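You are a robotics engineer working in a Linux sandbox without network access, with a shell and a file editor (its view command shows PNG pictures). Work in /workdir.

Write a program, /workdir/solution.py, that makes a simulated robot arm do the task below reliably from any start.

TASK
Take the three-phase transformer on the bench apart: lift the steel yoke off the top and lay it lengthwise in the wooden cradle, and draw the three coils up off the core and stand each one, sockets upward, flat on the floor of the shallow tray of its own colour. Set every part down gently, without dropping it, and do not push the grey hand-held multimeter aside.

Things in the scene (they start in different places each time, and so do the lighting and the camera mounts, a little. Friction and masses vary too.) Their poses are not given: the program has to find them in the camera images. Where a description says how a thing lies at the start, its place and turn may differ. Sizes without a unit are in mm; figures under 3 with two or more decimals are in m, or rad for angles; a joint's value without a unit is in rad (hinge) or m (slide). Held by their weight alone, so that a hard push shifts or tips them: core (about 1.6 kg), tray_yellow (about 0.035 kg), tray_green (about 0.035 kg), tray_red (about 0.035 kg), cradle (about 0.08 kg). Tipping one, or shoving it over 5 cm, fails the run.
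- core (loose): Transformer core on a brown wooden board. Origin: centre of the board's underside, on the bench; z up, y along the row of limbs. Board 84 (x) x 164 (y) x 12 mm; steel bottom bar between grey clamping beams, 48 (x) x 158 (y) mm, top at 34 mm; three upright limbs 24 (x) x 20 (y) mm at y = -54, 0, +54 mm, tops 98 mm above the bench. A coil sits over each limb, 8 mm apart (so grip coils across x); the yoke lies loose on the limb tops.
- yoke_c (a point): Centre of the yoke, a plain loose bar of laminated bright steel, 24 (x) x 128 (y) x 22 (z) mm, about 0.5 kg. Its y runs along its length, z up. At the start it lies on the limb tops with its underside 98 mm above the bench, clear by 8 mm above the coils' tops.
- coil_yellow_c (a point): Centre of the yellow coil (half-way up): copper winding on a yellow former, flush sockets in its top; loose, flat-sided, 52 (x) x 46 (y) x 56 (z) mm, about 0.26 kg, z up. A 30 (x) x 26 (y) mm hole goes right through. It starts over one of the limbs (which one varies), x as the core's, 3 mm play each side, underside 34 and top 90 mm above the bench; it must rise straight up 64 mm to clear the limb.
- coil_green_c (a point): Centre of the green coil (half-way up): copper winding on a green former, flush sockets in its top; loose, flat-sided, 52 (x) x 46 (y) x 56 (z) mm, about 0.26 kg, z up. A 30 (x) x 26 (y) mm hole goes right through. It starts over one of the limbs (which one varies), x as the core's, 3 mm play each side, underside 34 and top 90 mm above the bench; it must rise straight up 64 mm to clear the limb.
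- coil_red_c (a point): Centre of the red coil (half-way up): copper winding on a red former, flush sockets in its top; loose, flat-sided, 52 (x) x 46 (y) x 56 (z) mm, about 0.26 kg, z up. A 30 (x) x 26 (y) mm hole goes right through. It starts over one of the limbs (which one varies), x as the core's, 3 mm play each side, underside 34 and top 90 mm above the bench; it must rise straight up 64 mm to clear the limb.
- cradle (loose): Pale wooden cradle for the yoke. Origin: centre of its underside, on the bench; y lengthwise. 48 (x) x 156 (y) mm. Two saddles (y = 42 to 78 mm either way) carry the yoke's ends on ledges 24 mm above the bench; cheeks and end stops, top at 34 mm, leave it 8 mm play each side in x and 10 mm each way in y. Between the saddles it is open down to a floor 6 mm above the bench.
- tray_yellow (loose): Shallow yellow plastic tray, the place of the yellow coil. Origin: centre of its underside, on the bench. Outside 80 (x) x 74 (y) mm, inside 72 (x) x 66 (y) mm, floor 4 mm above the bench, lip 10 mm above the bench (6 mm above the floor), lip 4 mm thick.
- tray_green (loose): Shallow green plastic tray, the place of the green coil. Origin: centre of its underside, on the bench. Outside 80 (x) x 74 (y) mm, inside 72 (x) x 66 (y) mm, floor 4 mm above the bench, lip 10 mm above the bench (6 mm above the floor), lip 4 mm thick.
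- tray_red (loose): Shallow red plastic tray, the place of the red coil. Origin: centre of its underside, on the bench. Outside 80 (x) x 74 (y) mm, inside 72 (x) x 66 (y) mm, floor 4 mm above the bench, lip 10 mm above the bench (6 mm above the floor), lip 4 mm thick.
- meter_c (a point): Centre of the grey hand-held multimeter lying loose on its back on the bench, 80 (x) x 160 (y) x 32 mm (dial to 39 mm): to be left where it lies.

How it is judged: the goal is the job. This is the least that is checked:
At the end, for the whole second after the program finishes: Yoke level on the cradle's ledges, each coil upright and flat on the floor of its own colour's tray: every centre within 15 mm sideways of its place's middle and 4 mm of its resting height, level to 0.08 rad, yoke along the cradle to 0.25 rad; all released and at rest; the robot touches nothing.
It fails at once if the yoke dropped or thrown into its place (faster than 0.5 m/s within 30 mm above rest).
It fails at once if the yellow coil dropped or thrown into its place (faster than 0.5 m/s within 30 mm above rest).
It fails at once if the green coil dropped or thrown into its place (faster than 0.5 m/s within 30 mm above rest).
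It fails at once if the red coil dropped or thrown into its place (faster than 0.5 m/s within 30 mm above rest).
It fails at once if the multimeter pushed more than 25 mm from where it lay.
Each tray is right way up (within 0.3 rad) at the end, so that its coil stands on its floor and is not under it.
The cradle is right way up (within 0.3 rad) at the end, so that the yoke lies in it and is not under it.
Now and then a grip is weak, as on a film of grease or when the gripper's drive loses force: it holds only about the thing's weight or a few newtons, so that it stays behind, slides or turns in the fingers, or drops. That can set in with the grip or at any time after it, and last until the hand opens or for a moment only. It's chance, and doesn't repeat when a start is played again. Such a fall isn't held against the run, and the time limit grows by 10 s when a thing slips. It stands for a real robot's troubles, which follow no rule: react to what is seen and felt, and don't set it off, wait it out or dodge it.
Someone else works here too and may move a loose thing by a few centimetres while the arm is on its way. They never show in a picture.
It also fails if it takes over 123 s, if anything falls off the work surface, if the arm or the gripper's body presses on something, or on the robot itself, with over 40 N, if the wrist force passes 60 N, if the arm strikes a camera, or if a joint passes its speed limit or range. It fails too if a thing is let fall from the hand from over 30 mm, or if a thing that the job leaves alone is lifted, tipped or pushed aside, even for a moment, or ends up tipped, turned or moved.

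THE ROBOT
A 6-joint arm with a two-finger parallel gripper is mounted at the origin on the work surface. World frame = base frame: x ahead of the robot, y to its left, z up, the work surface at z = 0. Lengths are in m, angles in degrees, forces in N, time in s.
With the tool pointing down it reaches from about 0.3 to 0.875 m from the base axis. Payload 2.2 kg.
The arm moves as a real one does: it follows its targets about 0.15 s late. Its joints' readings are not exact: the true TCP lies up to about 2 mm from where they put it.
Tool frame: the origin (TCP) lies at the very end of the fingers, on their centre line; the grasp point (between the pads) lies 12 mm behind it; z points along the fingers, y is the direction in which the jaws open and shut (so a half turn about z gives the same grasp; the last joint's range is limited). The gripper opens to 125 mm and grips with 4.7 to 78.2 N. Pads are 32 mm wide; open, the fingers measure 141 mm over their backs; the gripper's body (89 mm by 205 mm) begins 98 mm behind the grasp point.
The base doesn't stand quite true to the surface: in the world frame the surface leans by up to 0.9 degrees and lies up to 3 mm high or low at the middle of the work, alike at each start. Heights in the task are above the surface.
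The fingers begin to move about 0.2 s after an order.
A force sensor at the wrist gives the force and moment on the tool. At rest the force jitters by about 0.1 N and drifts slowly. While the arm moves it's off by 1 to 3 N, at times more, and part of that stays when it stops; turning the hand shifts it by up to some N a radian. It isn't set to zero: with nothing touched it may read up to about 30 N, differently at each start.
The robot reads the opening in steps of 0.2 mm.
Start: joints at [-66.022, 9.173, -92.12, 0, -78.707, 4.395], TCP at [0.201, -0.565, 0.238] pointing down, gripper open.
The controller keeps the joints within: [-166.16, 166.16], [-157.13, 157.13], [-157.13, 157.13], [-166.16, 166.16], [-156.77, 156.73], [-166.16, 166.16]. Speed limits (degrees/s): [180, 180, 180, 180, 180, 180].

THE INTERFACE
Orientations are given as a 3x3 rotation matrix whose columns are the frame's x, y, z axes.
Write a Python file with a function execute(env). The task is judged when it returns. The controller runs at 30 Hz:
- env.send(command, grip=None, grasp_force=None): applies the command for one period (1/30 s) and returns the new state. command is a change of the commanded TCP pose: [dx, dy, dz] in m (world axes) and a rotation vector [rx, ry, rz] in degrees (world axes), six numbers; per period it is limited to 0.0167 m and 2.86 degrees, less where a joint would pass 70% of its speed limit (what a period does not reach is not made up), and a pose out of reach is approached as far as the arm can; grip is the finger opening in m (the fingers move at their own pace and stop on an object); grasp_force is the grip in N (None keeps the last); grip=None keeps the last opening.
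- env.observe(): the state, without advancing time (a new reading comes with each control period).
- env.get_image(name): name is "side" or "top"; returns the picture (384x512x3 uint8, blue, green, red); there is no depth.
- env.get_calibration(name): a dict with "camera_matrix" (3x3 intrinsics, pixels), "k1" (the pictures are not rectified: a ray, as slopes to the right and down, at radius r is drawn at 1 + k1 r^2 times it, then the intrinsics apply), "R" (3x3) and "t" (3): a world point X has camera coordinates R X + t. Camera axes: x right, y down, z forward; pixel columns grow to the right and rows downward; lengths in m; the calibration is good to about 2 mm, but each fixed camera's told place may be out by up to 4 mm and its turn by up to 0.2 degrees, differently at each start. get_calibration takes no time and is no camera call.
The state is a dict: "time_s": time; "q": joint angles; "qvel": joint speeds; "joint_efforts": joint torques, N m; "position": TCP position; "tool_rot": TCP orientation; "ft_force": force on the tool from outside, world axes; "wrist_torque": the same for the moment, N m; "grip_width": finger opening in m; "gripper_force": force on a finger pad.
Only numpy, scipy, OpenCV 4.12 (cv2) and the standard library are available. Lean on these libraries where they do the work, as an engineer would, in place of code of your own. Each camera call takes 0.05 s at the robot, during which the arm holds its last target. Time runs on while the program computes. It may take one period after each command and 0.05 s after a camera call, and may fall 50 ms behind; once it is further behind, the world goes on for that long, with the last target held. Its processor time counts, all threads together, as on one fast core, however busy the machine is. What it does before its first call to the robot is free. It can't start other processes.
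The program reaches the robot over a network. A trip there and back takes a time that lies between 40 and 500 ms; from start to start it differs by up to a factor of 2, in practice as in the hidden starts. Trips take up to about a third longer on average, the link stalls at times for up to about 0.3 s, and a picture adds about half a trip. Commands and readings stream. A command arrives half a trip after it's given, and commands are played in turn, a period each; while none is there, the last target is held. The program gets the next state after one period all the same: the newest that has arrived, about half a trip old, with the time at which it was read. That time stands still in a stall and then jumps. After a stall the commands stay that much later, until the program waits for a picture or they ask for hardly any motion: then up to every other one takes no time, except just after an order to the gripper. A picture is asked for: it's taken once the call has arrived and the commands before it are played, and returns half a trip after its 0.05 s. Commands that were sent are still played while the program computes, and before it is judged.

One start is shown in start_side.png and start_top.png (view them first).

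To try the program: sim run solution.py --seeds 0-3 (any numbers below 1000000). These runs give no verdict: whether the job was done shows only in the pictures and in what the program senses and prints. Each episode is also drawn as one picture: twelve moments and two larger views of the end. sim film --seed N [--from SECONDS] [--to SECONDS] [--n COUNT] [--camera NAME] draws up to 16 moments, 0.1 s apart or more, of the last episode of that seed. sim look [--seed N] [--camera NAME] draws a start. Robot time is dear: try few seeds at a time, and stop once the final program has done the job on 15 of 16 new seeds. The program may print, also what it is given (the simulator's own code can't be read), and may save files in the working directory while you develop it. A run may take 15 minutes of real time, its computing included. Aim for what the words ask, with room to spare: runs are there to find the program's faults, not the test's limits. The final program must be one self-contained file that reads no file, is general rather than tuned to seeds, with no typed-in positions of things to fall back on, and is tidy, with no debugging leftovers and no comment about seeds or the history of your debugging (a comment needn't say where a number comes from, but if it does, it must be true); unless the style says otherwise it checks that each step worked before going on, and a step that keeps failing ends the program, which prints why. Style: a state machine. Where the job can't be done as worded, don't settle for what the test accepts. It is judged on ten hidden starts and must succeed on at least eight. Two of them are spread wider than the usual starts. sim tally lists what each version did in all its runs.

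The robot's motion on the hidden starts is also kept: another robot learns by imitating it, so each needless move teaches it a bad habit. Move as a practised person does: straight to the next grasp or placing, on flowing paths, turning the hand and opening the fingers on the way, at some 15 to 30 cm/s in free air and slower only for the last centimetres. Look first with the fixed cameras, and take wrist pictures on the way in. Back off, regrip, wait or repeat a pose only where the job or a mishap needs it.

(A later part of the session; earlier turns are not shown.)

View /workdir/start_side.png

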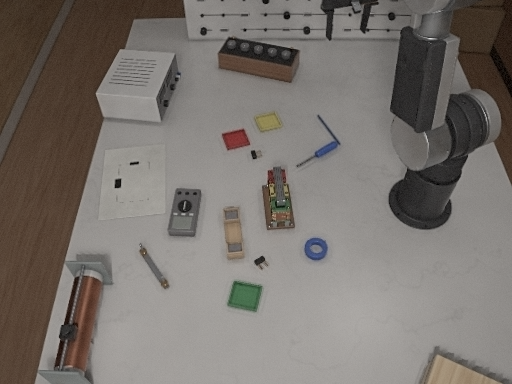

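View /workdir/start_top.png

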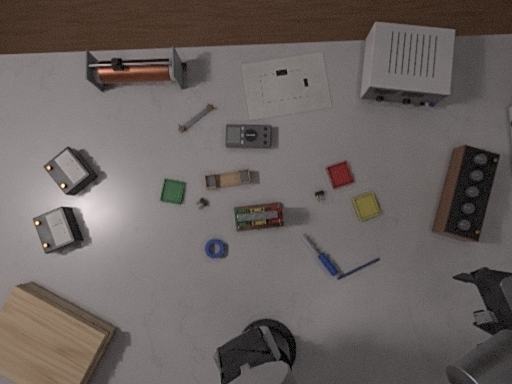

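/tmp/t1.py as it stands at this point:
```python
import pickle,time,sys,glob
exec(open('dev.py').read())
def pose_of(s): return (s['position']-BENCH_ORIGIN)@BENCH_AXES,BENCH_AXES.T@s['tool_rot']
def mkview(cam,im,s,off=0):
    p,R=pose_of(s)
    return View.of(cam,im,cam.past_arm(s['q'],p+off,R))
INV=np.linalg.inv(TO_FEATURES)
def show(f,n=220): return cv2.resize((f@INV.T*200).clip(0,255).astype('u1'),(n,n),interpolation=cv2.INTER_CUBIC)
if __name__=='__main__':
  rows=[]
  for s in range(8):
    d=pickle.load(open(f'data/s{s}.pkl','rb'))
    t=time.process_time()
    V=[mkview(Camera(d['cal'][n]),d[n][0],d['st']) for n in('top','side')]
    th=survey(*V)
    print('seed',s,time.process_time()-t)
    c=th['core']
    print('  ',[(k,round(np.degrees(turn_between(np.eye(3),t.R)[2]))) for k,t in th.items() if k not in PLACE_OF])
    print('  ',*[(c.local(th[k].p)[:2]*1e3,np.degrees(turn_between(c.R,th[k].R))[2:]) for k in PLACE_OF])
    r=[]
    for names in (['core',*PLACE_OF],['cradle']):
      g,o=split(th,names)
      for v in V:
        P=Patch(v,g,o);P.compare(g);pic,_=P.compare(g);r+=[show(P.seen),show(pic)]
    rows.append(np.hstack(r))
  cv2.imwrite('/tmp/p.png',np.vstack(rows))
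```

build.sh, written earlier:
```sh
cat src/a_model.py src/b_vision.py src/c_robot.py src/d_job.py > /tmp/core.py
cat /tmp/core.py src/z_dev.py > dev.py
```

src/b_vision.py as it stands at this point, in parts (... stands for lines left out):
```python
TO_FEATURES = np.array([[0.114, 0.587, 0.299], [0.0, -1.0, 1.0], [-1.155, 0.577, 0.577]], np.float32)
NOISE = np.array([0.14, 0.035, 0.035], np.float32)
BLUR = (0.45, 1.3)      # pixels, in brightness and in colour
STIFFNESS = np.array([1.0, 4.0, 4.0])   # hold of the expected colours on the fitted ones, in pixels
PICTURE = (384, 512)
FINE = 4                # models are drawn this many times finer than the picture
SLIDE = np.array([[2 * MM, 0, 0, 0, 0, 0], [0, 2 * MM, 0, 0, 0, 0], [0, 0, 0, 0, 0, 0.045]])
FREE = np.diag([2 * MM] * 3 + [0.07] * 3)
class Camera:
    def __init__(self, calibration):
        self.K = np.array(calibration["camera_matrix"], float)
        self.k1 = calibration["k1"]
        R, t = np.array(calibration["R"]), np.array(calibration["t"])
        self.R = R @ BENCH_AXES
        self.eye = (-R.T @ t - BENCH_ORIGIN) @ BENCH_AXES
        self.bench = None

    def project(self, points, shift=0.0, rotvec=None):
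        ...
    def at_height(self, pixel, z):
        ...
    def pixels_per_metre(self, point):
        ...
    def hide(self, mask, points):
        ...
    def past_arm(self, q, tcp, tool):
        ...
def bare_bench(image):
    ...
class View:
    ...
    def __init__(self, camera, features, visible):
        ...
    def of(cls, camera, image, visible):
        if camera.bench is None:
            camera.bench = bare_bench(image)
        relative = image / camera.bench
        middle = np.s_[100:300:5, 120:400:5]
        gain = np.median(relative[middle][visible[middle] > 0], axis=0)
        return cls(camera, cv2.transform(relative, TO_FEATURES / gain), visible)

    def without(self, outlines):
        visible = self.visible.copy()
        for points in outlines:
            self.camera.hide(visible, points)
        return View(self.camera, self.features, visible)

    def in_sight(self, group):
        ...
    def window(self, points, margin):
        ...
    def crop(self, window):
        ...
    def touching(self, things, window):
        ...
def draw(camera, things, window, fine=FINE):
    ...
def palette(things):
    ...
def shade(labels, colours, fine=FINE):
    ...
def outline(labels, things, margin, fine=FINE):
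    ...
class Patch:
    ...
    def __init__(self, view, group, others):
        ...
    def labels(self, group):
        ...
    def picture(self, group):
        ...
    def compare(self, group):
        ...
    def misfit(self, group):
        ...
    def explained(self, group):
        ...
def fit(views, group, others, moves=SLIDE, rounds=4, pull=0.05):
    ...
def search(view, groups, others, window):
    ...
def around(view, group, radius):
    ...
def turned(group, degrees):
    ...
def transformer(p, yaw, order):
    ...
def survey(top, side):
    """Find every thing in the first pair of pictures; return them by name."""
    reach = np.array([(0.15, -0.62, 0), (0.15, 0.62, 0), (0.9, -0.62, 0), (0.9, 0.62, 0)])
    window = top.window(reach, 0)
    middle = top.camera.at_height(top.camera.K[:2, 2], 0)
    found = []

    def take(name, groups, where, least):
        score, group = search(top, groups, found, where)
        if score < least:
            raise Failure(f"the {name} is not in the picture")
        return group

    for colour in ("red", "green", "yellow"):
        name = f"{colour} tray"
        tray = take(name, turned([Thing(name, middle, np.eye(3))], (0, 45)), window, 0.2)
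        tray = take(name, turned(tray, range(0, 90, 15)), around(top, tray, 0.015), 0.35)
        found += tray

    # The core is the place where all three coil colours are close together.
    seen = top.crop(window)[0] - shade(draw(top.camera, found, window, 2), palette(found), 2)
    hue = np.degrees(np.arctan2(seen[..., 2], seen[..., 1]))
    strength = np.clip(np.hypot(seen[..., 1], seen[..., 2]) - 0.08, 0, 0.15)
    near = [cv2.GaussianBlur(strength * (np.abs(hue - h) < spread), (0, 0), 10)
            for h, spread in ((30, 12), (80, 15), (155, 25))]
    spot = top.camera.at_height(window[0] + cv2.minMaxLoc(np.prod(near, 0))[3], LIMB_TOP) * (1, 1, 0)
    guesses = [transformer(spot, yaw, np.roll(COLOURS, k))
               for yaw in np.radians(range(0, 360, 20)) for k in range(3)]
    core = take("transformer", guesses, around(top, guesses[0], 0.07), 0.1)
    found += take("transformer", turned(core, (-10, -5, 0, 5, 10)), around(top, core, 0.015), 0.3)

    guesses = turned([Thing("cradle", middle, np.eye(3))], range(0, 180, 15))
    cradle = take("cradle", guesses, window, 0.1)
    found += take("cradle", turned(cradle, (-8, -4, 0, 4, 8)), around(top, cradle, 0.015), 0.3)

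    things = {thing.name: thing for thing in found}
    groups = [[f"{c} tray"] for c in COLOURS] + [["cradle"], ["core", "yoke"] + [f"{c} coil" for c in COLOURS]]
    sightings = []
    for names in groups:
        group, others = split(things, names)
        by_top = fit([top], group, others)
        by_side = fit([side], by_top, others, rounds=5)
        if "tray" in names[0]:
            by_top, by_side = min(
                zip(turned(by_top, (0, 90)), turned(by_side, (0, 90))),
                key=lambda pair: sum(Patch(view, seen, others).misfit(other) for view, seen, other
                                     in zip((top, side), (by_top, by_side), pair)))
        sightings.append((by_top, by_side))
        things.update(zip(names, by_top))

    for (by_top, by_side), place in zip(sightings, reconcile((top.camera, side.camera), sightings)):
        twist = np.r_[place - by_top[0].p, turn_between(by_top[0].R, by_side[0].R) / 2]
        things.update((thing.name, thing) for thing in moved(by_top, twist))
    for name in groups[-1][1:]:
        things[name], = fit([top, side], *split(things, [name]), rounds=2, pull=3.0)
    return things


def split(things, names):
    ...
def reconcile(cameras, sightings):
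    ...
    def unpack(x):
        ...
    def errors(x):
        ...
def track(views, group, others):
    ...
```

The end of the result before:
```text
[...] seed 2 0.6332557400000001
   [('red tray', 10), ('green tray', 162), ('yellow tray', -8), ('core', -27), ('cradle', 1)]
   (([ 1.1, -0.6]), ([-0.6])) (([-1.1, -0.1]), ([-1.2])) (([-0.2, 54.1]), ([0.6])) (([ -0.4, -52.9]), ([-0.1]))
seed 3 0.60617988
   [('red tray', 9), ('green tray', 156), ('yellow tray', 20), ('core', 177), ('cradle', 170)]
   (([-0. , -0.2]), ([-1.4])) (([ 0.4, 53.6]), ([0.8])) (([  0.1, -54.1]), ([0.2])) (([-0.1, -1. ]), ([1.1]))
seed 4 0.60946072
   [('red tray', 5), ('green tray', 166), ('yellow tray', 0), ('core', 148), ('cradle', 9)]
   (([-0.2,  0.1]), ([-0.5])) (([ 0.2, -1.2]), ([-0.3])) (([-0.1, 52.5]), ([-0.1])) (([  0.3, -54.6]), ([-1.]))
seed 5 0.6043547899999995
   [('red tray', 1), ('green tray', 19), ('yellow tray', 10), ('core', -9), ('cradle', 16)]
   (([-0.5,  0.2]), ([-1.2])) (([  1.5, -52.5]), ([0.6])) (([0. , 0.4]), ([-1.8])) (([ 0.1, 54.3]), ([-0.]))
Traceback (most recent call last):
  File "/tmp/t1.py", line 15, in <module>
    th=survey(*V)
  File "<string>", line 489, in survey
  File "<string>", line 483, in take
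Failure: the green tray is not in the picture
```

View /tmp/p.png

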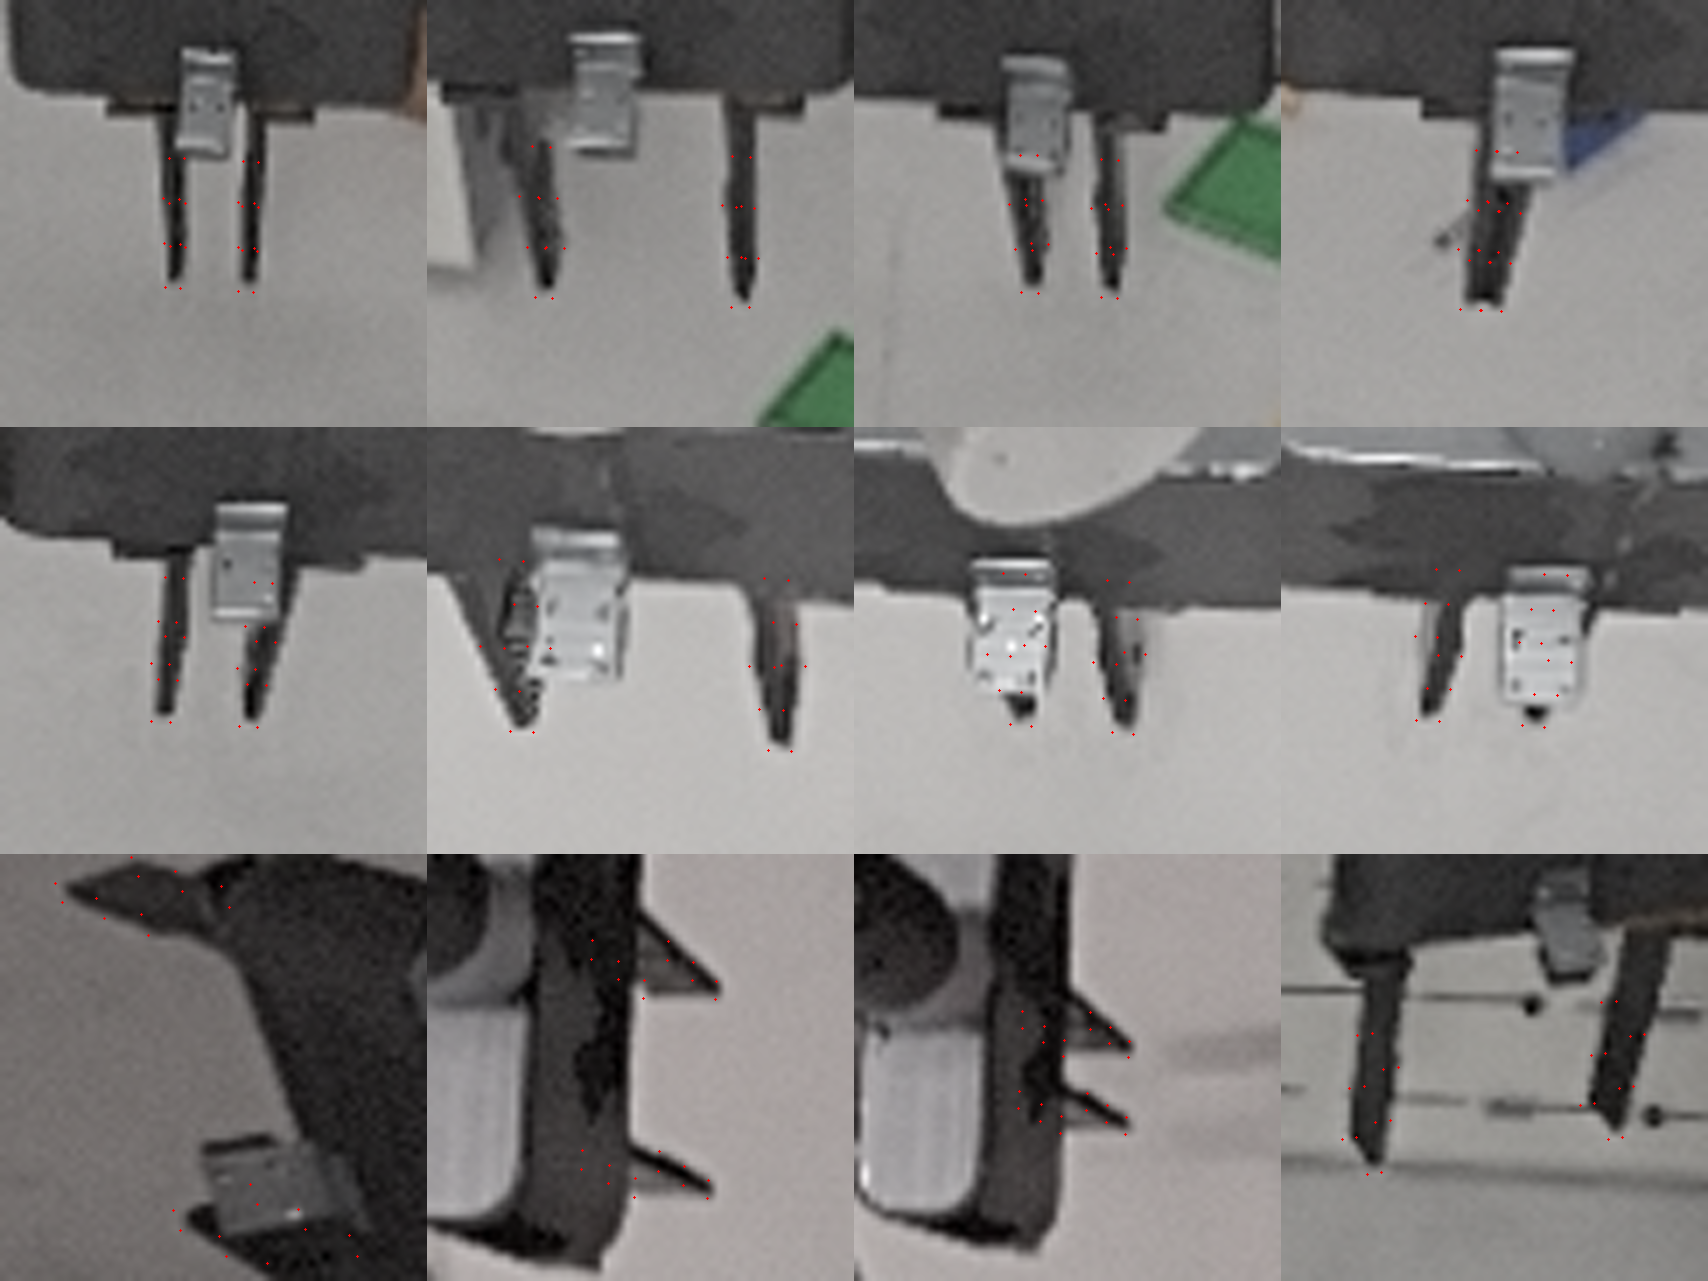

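```bash
cd /workdir; python3 - <<'E'
s=open('src/b_vision.py').read()
s=s.replace('''    for name in groups[-1][1:]:
        things[name], = fit([top, side], *split(things, [name]), rounds=2, pull=3.0)
''','')
s=s.replace("        self.bench = None\n","        self.bench = None\n        self.boost = 1.3        # factor that brings the colours to the strength of PAINT\n")
s=s.replace("cv2.transform(relative, TO_FEATURES / gain), visible)","cv2.transform(relative, matrix), visible)")
s=s.replace("        return cls(camera,","        matrix = TO_FEATURES / gain * np.array([[1], [camera.boost], [camera.boost]])\n        return cls(camera,")
s=s.replace('''    def without(self''','''    def match_colours(self, trays):
        """Set the camera's colour strength from the floors of the empty trays."""
        ratios = []
        for tray in trays:
            seen = self.crop(self.window(tray.p, 4))[0].mean((0, 1))[1:]
            expected = palette([tray])[-1, 1:]
            ratios.append(expected @ expected / max(seen @ expected, 1e-3))
        ratio = np.clip(np.median(ratios), 0.5, 1.5)
        self.camera.boost *= ratio
        self.features[..., 1:] *= ratio

    def without(self''')
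s=s.replace("(0, 45)), window, 0.2)","(0, 45)), window, 0.0)").replace("around(top, tray, 0.015), 0.35)","around(top, tray, 0.015), 0.2)")
s=s.replace('''        found += tray
''','''        found += tray
    top.match_colours(found)
    side.match_colours(found)
''')
open('src/b_vision.py','w').write(s)
E
sh build.sh; sed -i "s/^    print('  ',\*.*/    print('  ',[v.camera.boost for v in V])/" /tmp/t1.py; OMP_NUM_THREADS=1 python3 /tmp/t1.py
```

```text
seed 0 0.5909106500000001
   [('red tray', 164), ('green tray', 10), ('yellow tray', 6), ('core', 168), ('cradle', -1)]
   [np.float32(1.0233793), np.float32(1.2628179)]
seed 1 0.5702721799999999
   [('red tray', 17), ('green tray', 9), ('yellow tray', 158), ('core', 171), ('cradle', 26)]
   [np.float32(1.0061547), np.float32(1.2216595)]
seed 2 0.5871630800000001
   [('red tray', 10), ('green tray', 162), ('yellow tray', -8), ('core', -27), ('cradle', 1)]
   [np.float32(0.9719761), np.float32(1.215624)]
seed 3 0.5441434089999997
   [('red tray', 9), ('green tray', 156), ('yellow tray', 20), ('core', 177), ('cradle', 170)]
   [np.float32(1.0847516), np.float32(1.14346)]
seed 4 0.56184682
   [('red tray', 4), ('green tray', 166), ('yellow tray', 0), ('core', 148), ('cradle', 9)]
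   [np.float32(1.0400639), np.float32(1.3689265)]
seed 5 0.5828679299999999
   [('red tray', 1), ('green tray', 19), ('yellow tray', 10), ('core', -9), ('cradle', 16)]
   [np.float32(0.9320092), np.float32(1.085917)]
seed 6 0.5983874899999999
   [('red tray', -4), ('green tray', 163), ('yellow tray', 14), ('core', 18), ('cradle', 25)]
   [np.float32(1.2807395), np.float32(1.1647216)]
seed 7 0.6203374000000004
   [('red tray', 155), ('green tray', 7), ('yellow tray', 160), ('core', 145), ('cradle', -6)]
   [np.float32(1.0492258), np.float32(1.2985682)]
```

View /tmp/p.png

```bash
cd /workdir; sim run dev.py --seeds 0-3
```

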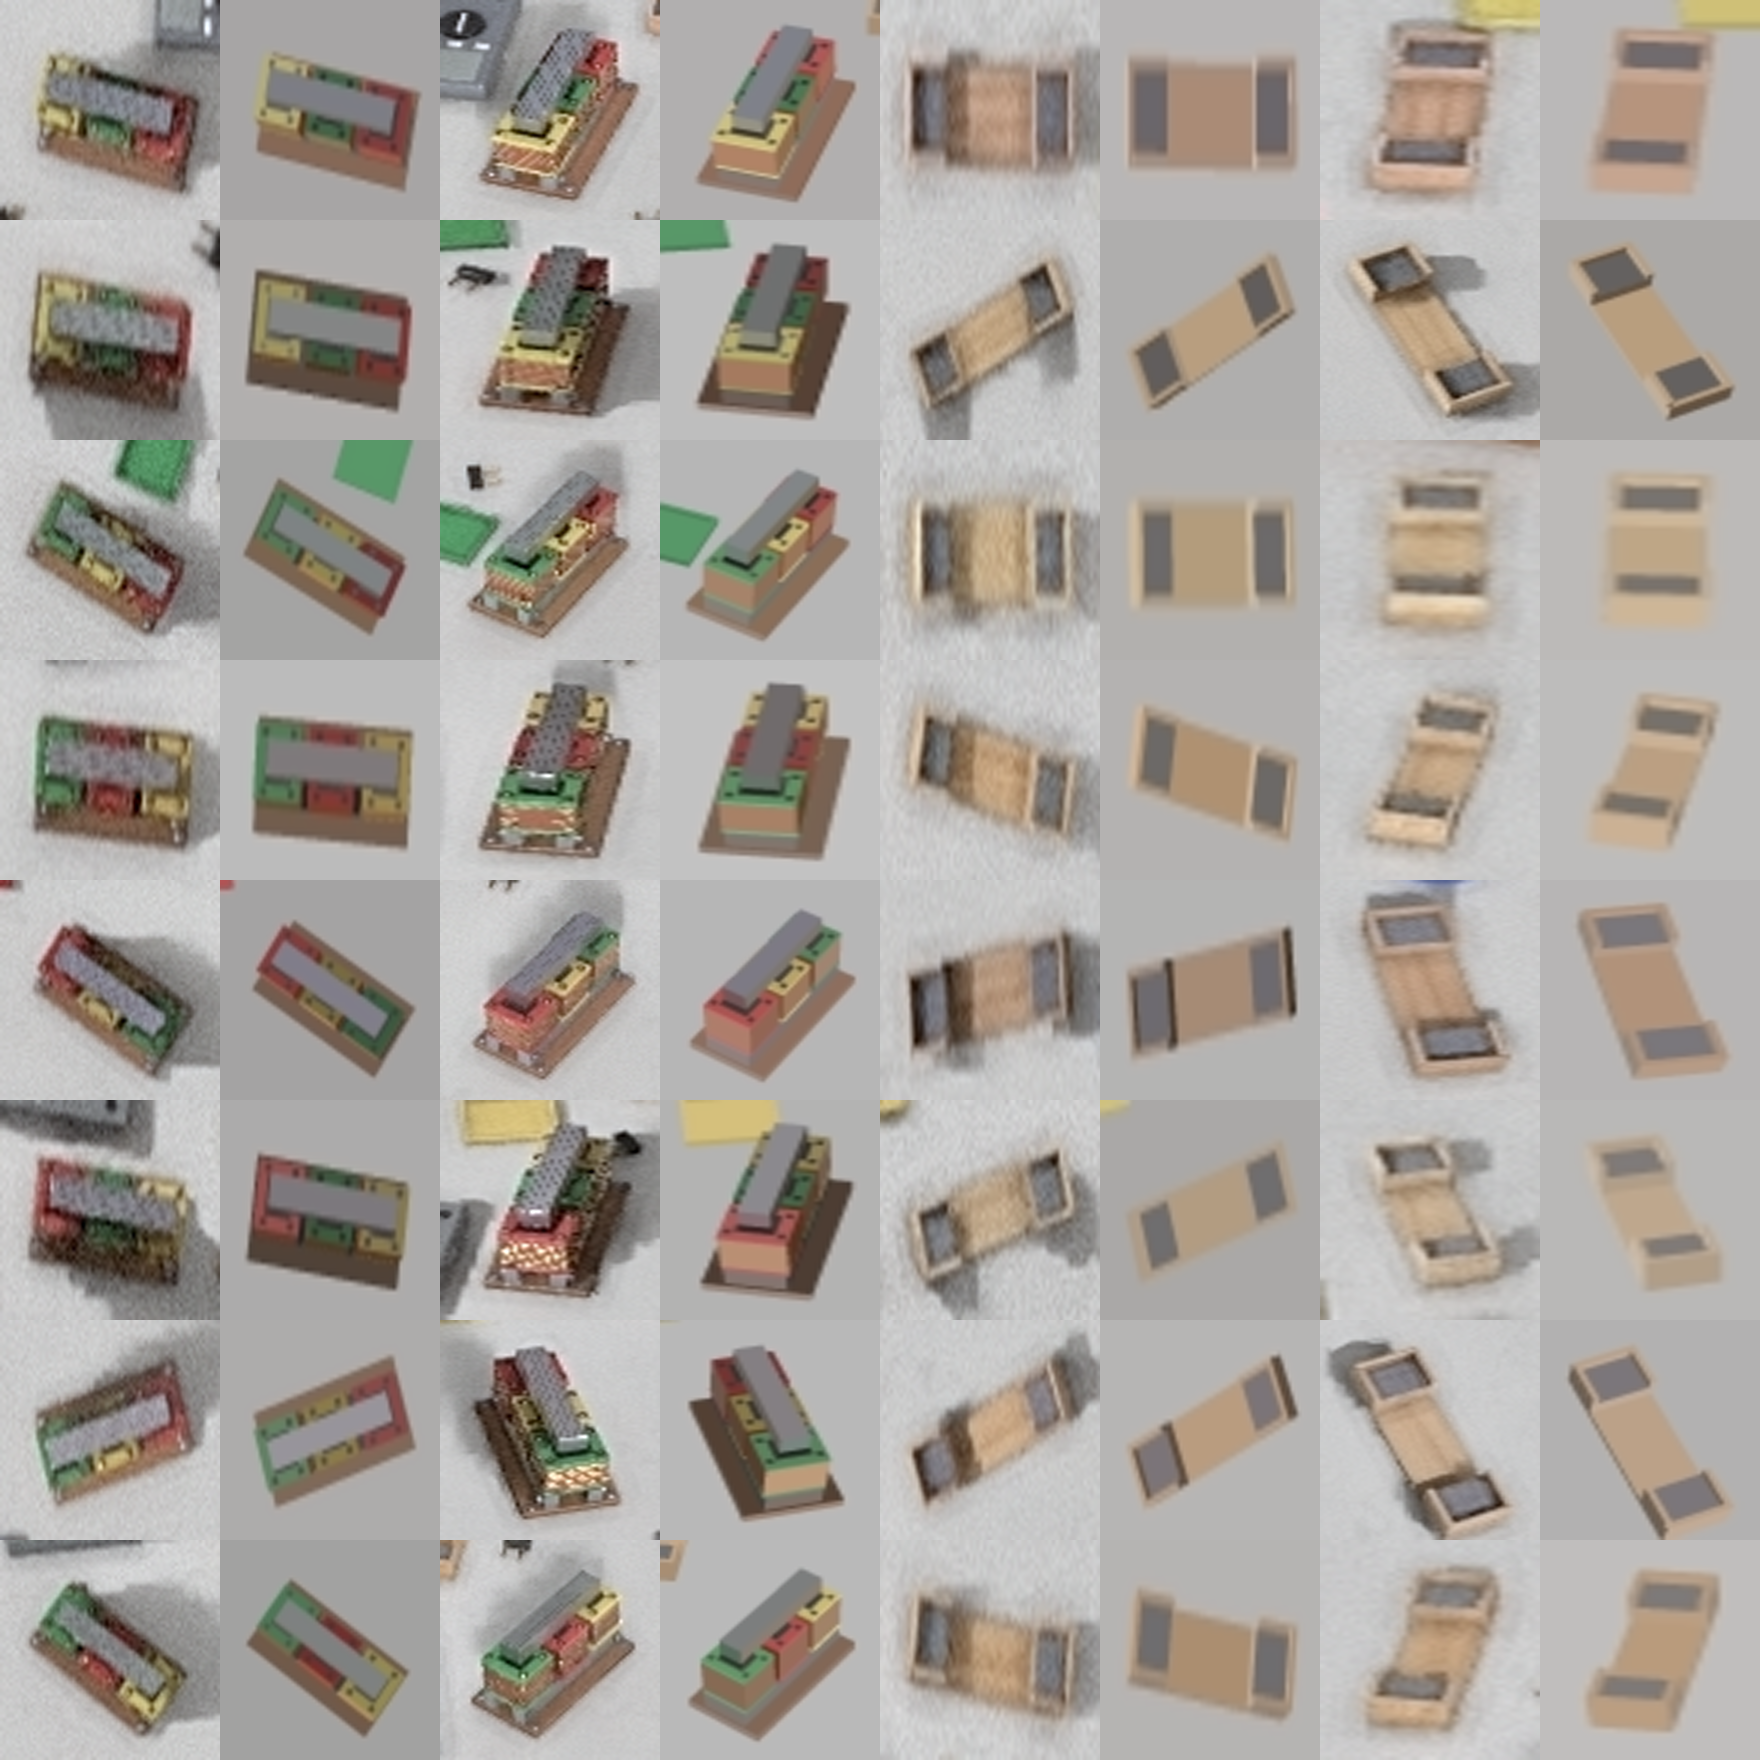

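```text
seed 0: ran (32.72 s, 0.68 s of it while the program computed)
  peaks (forces smoothed over 0.04 s; joint_speed as a share of its limit): {'wrist_N': 15.75, 'joint_speed': 0.26}
  printed:
    0.00 survey None
    0.26 choose None
    0.26 approach yoke
       relocate core {'top': 0.31, 'side': 0.97} ['side'] [-0.   0.1  0. ] 0.1
       fingers [-2.2  1.8  0. ] [-2.2  1.8  0. ]
    4.17 grasp yoke
       grip 0.023837 19.992254376411438 [-0.4  0.4  1.5] [ 0.5 -0.1  0.9]
    5.39 carry yoke
       relocate cradle {'top': 0.0, 'side': 0.72} ['side'] [-0.4  1.1  0. ] -0.1
    7.04 set_down yoke
       touch True [ 1.4 -0.6  0.9] [-2.9  2.3  8.2]
    8.47 choose yoke
    8.47 approach red coil
       relocate core {'top': 0.0, 'side': 1.0} ['side'] [-0.9  0.3  0. ] -0.5
       fingers [ 1.9 -1.3  0. ] [ 0.  -1.3  0. ]
    10.10 grasp red coil
       grip 0.052008 19.986151456832886 [-2.  -0.1  3.4] [-0.  -0.3  1.2]
    11.38 carry red coil
       relocate red tray {'top': 0.5, 'side': 0.75} ['side'] [-0.2  0.3  0. ] -1.6
    13.69 set_down red coil
       touch True [1.2 0.3 1.3] [-0.9 -0.5  9.9]
    15.08 choose red coil
    15.08 approach green coil
       relocate core {'top': 0.17, 'side': 0.95} ['side'] [-0.2 -0.1  0. ] 0.3
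       fingers [2.3 2.2 0. ] [1.3 2.2 0. ]
    16.87 grasp green coil
       grip 0.052204999999999994 19.839140474796295 [ 0.4 -0.2  2.2] [ 0.7 -0.4  1.3]
    18.13 carry green coil
       relocate green tray {'top': 0.5, 'side': 0.75} ['side'] [-0.7 -0.2  0. ] -0.6
    20.73 set_down green coil
       touch True [0.9 0.4 1.5] [-1.4  2.6  5.6]
    22.03 choose green coil
    22.03 approach yellow coil
       relocate core {'top': 0.47, 'side': 0.62} ['side'] [-0.3  0.   0. ] 0.0
       fingers [-0.   0.1  0. ] [-0.3  0.1  0. ]
    24.32 grasp yellow coil
       grip 0.052402 19.715938568115234 [0.1 0.3 1. ] [ 0.6 -0.3  1.2]
    25.57 carry yellow coil
       relocate yellow tray {'top': 0.0, 'side': 1.0} ['side'] [-0.2 -1.9  0. ] -0.6
    28.71 set_down yellow coil
       touch True [ 1.1 -0.9  1.4] [-2.8  3.9  9.8]
    30.11 choose yellow coil
    30.11 check yellow coil
    data/r22143733.pkl
seed 1: ran (31.96 s, 0.68 s of it while the program computed)
  peaks (forces smoothed over 0.04 s; joint_speed as a share of its limit): {'wrist_N': 24.66, 'joint_speed': 0.36}
  printed:
    0.00 survey None
    0.22 choose None
    0.22 approach yoke
       relocate core {'top': 0.0, 'side': 0.95} ['side'] [ 0.  -0.8  0. ] 0.1
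       fingers [-1.3  3.7  0. ] [-1.3  3.7  0. ]
    3.38 grasp yoke
       grip 0.023837 19.995893239974976 [-0.2 -0.1  2.2] [ 0.7 -0.4  1. ]
    4.58 carry yoke
       relocate cradle {'top': 0.4, 'side': 0.42} ['side', 'top'] [ 0.1 -0.9  0. ] 0.1
    7.30 set_down yoke
       touch True [1.4 0.8 1.2] [ 0.1 -0.9  9. ]
    8.77 choose yoke
    8.77 approach red coil
       relocate core {'top': 0.24, 'side': 1.0} ['side'] [-0.  -0.9  0. ] -0.3
       fingers [-0.5  0.9  0. ] [-1.6  0.9  0. ]
    11.63 grasp red coil
       grip 0.052402 19.75819766521454 [0.4 0.  0.9] [ 0.8 -0.6  1.3]
    12.87 carry red coil
       relocate red tray {'top': 0.25, 'side': 0.9} ['side'] [-0.1 -1.3  0. ] 0.4
    14.89 set_down red coil
       touch True [ 1.  -1.2  1.4] [ 0.4  2.7 11.8]
    16.36 choose red coil
    16.36 approach green coil
       relocate core {'top': 0.0, 'side': 0.94} ['side'] [-0.4 -0.8  0. ] -0.7
       fingers [0.1 3.5 0. ] [-1.3  3.5  0. ]
    18.15 grasp green coil
       grip 0.052402 19.74092870950699 [0.3 0.1 1.4] [ 0.9 -0.4  1.3]
    19.38 carry green coil
       relocate green tray {'top': 0.0, 'side': 0.85} ['side'] [-0.2 -0.8  0. ] -0.6
    21.48 set_down green coil
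       touch True [ 1.3 -0.9  3.2] [0.9 1.8 9.4]
    22.74 choose green coil
    22.74 approach yellow coil
       relocate core {'top': 0.14, 'side': 0.72} ['side'] [-0.6 -1.8  0. ] -0.4
       fingers [ 1.7 -3.2  0. ] [ 0.3 -3.2  0. ]
    24.59 grasp yellow coil
       grip 0.052204999999999994 19.822355210781097 [-0.   0.4  1.6] [ 0.9 -0.3  1.2]
    25.82 carry yellow coil
       relocate yellow tray {'top': 0.5, 'side': 0.77} ['side'] [ 0.2 -0.2  0. ] 2.3
    28.15 set_down yellow coil
       touch True [1.1 0.1 1.4] [-1.6  0.4 -0.4]
    29.52 choose yellow coil
    29.52 check yellow coil
    data/r22145826.pkl
seed 2: ran (31.73 s, 0.63 s of it while the program computed)
  peaks (forces smoothed over 0.04 s; joint_speed as a share of its limit): {'wrist_N': 16.31, 'joint_speed': 0.34}; upsets: ['cradle was moved 19 mm at 5.9 s']
  printed:
    0.00 survey None
    0.25 choose None
    0.25 approach yoke
       relocate core {'top': 0.0, 'side': 0.92} ['side'] [0.1 0.  0. ] -0.4
       fingers [4.  1.2 0. ] [4.  1.2 0. ]
    3.40 grasp yoke
       grip 0.024034 19.89603281021118 [0.7 0.  0.7] [ 0.5 -0.3  0.8]
    4.64 carry yoke
       relocate cradle {'top': 0.37, 'side': 0.59} ['side'] [16.7 -7.7  0. ] -0.7
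    6.62 set_down yoke
       touch True [ 1.  -1.   1.3] [ 1.3 -0.1 -1.1]
    8.04 choose yoke
    8.04 approach green coil
       relocate core {'top': 0.24, 'side': 0.55} ['side'] [-0.2 -0.2  0. ] -0.1
       fingers [0.8 0.3 0. ] [4.1 0.3 0. ]
    10.42 grasp green coil
       grip 0.052008 19.88783150911331 [ 0.2 -0.   1.4] [ 0.8 -0.2  1.2]
    11.64 carry green coil
       relocate green tray {'top': 0.0, 'side': 0.75} ['side'] [0.1 0.6 0. ] -0.7
    13.46 set_down green coil
       touch True [ 1.3 -0.5  1.3] [-1.   0.7  6.6]
    14.86 choose green coil
    14.86 approach red coil
       relocate core {'top': 0.02, 'side': 0.98} ['side'] [-0.9  0.3  0. ] -0.1
       fingers [ 2.9 -3.6  0. ] [ 6.6 -3.6  0. ]
    16.21 grasp red coil
       grip 0.052008 19.954141080379486 [ 0.2 -0.7  1.3] [ 0.4 -0.7  0.9]
    17.57 carry red coil
       relocate red tray {'top': 0.0, 'side': 1.0} ['side'] [-0.3  0.2  0. ] -1.3
    20.32 set_down red coil
       touch True [1.1 0.3 0.9] [-0.6 -0.1  3.6]
    21.72 choose red coil
    21.72 approach yellow coil
       relocate core {'top': 0.0, 'side': 0.94} ['side'] [-0.8  0.5  0. ] -0.4
       fingers [-0.9 -6.6  0. ] [ 3.7 -6.6  0. ]
    23.72 grasp yellow coil
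       grip 0.052008 19.886149764060974 [-0.   0.6  2.4] [ 0.6 -0.6  1.2]
    24.97 carry yellow coil
       relocate yellow tray {'top': 0.5, 'side': 0.75} ['side'] [0.3 0.3 0. ] -0.1
    27.71 set_down yellow coil
       touch True [1.2 0.1 1.2] [-0.7  0.4  7.1]
    29.22 choose yellow coil
    29.22 check yellow coil
    data/r22146996.pkl
seed 3: ran (31.92 s, 0.57 s of it while the program computed)
  peaks (forces smoothed over 0.04 s; joint_speed as a share of its limit): {'wrist_N': 19.81, 'joint_speed': 0.25}; upsets: ['cradle was moved 25 mm at 1.5 s']
  printed:
    0.00 survey None
    0.21 choose None
    0.21 approach yoke
       relocate core {'top': 0.07, 'side': 0.92} ['side'] [0.  0.1 0. ] -0.2
       fingers [-0.6 -2.6  0. ] [-0.6 -2.6  0. ]
    3.73 grasp yoke
       grip 0.024034 19.772116541862488 [ 0.3 -0.4 -0.2] [ 0.6 -0.3  1. ]
    4.93 carry yoke
       relocate cradle {'top': 0.35, 'side': 0.71} ['side'] [-12.2  20.3   0. ] 0.6
    7.13 set_down yoke
       touch True [ 1.1 -1.1  1.3] [-2.5  2.1 10.9]
    8.70 choose yoke
    8.70 approach red coil
       relocate core {'top': 0.08, 'side': 0.89} ['side'] [-0.  0.  0.] -0.1
       fingers [ 0.  -2.3  0. ] [-0.5 -2.3  0. ]
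    11.01 grasp red coil
       grip 0.052204999999999994 19.876088798046112 [ 0.  -0.2  2. ] [ 0.7 -0.2  1.3]
    12.31 carry red coil
       relocate red tray {'top': 0.5, 'side': 0.5} ['top', 'side'] [-0.1  0.3  0. ] -0.3
    14.53 set_down red coil
       touch True [1.2 0.2 1.3] [-1.8  0.2 10.3]
    15.87 choose red coil
    15.87 approach green coil
       relocate core {'top': 0.57, 'side': 0.52} ['side', 'top'] [-0. -0.  0.] -0.3
       fingers [ 1.8 -4.   0. ] [ 1.3 -4.   0. ]
    17.37 grasp green coil
       grip 0.052008 19.95821088552475 [-0.3  0.3  1. ] [ 0.9 -0.4  1.3]
    18.60 carry green coil
       relocate green tray {'top': 0.25, 'side': 0.77} ['side'] [-0.7 -0.8  0. ] 0.4
    21.13 set_down green coil
       touch True [ 1.4 -0.9  1.5] [-0.3  0.3  3.7]
    22.47 choose green coil
    22.47 approach yellow coil
       relocate core {'top': 0.0, 'side': 1.0} ['side'] [-1.1 -0.2  0. ] 0.4
       fingers [ 2.  -4.6  0. ] [ 2.1 -4.6  0. ]
    24.23 grasp yellow coil
       grip 0.052008 19.99955803155899 [-0.3  0.1  1.4] [ 0.8 -0.3  1.3]
    25.46 carry yellow coil
       relocate yellow tray {'top': 0.5, 'side': 0.75} ['side'] [-0.3  0.1  0. ] -0.1
    28.18 set_down yellow coil
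       touch True [1.3 0.8 1.5] [-2.1 -0.1  6. ]
    29.51 choose yellow coil
    29.51 check yellow coil
    data/r22144394.pkl
seed 0 drawn, picture: /workdir/pics/film_13_0.png
seed 1 drawn, picture: /workdir/pics/film_13_1.png
seed 2 drawn, picture: /workdir/pics/film_13_2.png
seed 3 drawn, picture: /workdir/pics/film_13_3.png
4 run
```

View /workdir/pics/film_13_2.png

```bash
cd /workdir; cat > /tmp/t3.py <<'E'
import sys;sys.path.insert(0,'/tmp')
from t1 import *
def load(f):
    d=pickle.load(open(f,'rb'));C={n:Camera(d['cal'][n]) for n in d['cal']}
    V=[mkview(C[e['cam']],e['im'],e['st']) for e in d['ims'][:2]]
    survey(*V)
    for e in d['ims'][2:]:
        c=C[e['cam']];c.eye,c.R=e['cams'][e['cam']]
        e['view']=mkview(c,e['im'],e['st'],e['offset']);e['T']={k:Thing(k,*v) for k,v in e['things'].items()}
        p,e['tool']=pose_of(e['st']);e['tcp']=p+e['offset']
    return d
def tile(e,things,centre=None,n=81,z=4):
    c=e['view'].camera;m=np.rint(c.project(e['tcp'] if centre is None else centre))
    cut=lambda im:cv2.resize(cv2.getRectSubPix(im,(n,n),tuple(m)),None,fx=z,fy=z,interpolation=cv2.INTER_CUBIC)
    im=cut(cv2.convertScaleAbs(e['im'],alpha=1.3))
    cv2.drawContours(im,cv2.findContours((cut(e['view'].visible)<.5).astype('u1'),cv2.RETR_LIST,1)[0],-1,(255,0,0))
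    for t in things:
        for p in c.project(t.hull()): cv2.circle(im,tuple(((p-m+n/2)*z).astype(int)),1,(255,0,255),-1)
    return im
def grid(T,w,f='/tmp/p.png'):
    T=T+[T[0]*0]*(-len(T)%w);cv2.imwrite(f,np.vstack([np.hstack(T[i:i+w]) for i in range(0,len(T),w)]))
if __name__=='__main__':
  T=[]
  for f in sys.argv[1:]:
    for e in load(f)['ims'][2:]:
        T.append(tile(e,fingers(e['tcp'],e['tool'],e['st']['grip_width'])));print(e['cam'],e['tcp']*1e3,e['st']['qvel'])
  grid(T,6)
E
python3 /tmp/t3.py data/r22146996.pkl data/r22145826.pkl
```

View /tmp/p.png

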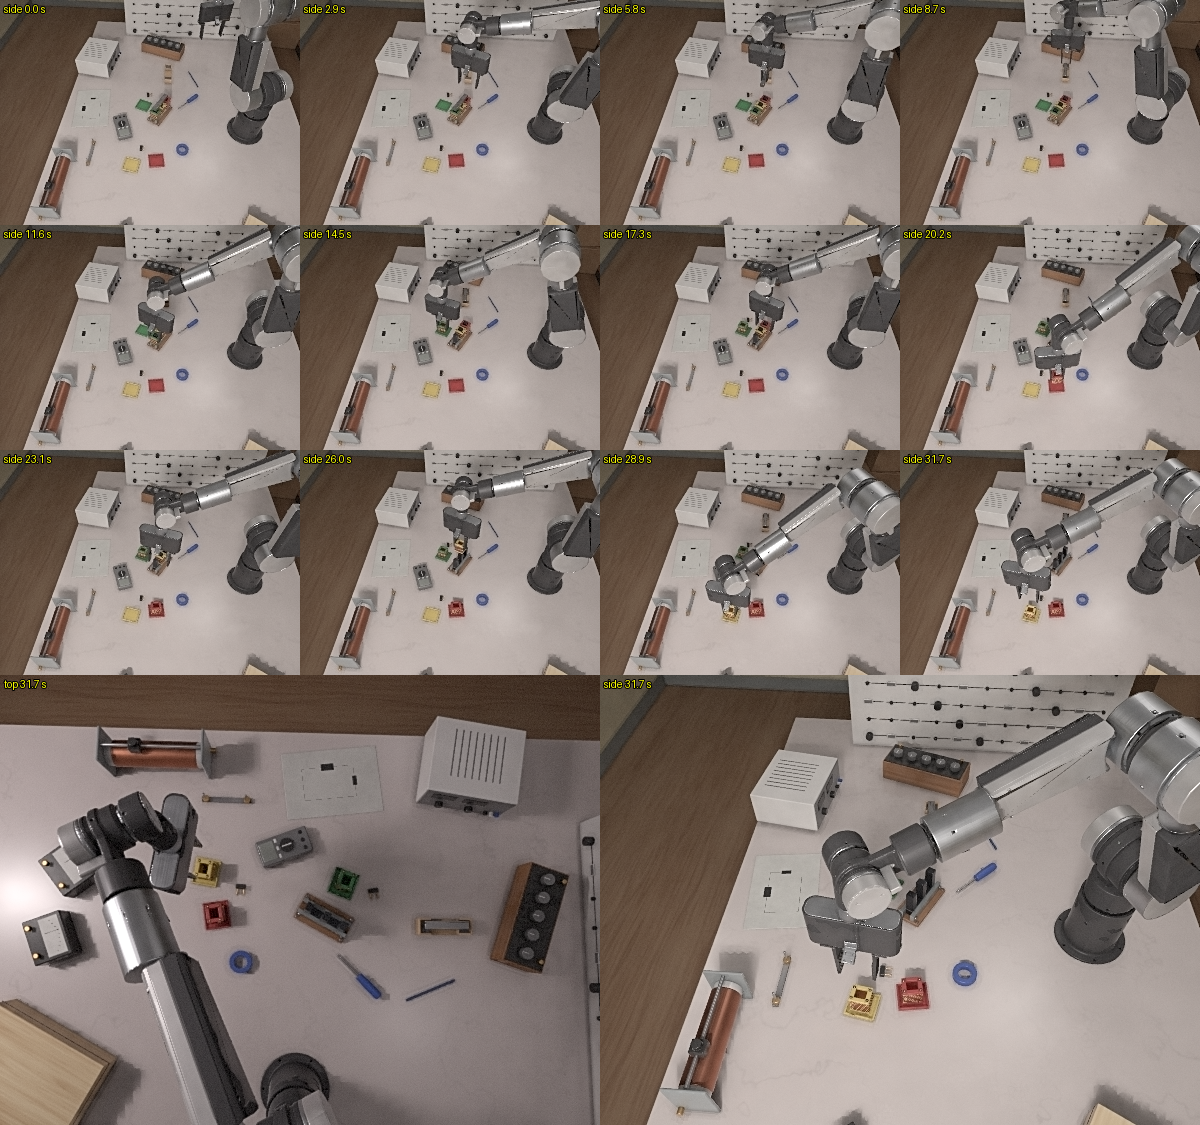

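```text
side [496.3 -75.7 152.4] [ 0.2  2.5 -1.1 -0.1  4.4  2.6]
side [ 459.2 -420.5   78.8] [-0.1  2.2  1.2 -0.2  4.4 -2.5]
side [523.  -28.5 132.7] [ 0.4  3.5 -2.  -0.   4.3  2.6]
side [ 602.3 -132.6   81.4] [-0.   1.9 -1.4 -0.2  4.2 -0.9]
side [ 475.4 -123.1  133.8] [-0.1  2.4 -3.1  0.   5.5  0.9]
side [499.3 239.9  80.3] [ 0.1  2.2 -1.  -0.   4.5 -0.1]
side [497.6 -73.3 130.6] [-0.6  2.6 -1.1 -0.   4.3  0. ]
side [627.3 275.5  79.8] [ 0.3  1.  -0.7 -0.   3.7 -0. ]
top [628.7 277.8 168.4] [-0.1 -0.4  1.6  0.1 -4.5  0. ]
side [627.5 276.8 168.8] [-0.4 -0.1  0.4 -0.  -0.7 -0. ]
side [526.7 -86.6 153.1] [ 0.4  3.1 -1.7 -0.   4.8  2.4]
side [393.  425.7  78.5] [-0.1  3.   1.  -0.3  5.   0.4]
top [395.4 428.1  78.4] [ 0.   0.  -0.4  0.   0.1  0. ]
side [ 520.4 -137.4  131.7] [-0.5  3.2 -1.3  0.   4.3 -0.7]
side [ 353.5 -263.5   83.9] [ 0.2  4.5 -2.2  0.   6.6 -1.7]
side [527.7 -86.5 131.6] [ 0.5  3.  -0.7  0.   4.6  3.1]
side [ 615.1 -291.7   81.1] [-0.1  1.7 -1.1 -0.1  4.5 -1. ]
side [537.4 -34.4 132.7] [ 0.6  3.1 -2.2  0.   3.8  2.2]
side [620.7 201.3  80.3] [ 0.   1.7 -1.2  0.   4.1  0.8]
top [622.1 204.4 168. ] [-0.  -0.8  1.9 -0.1 -5.  -0. ]
side [620.7 203.8 168.7] [-0.2  0.2  0.1 -0.  -1.2  0.1]
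```

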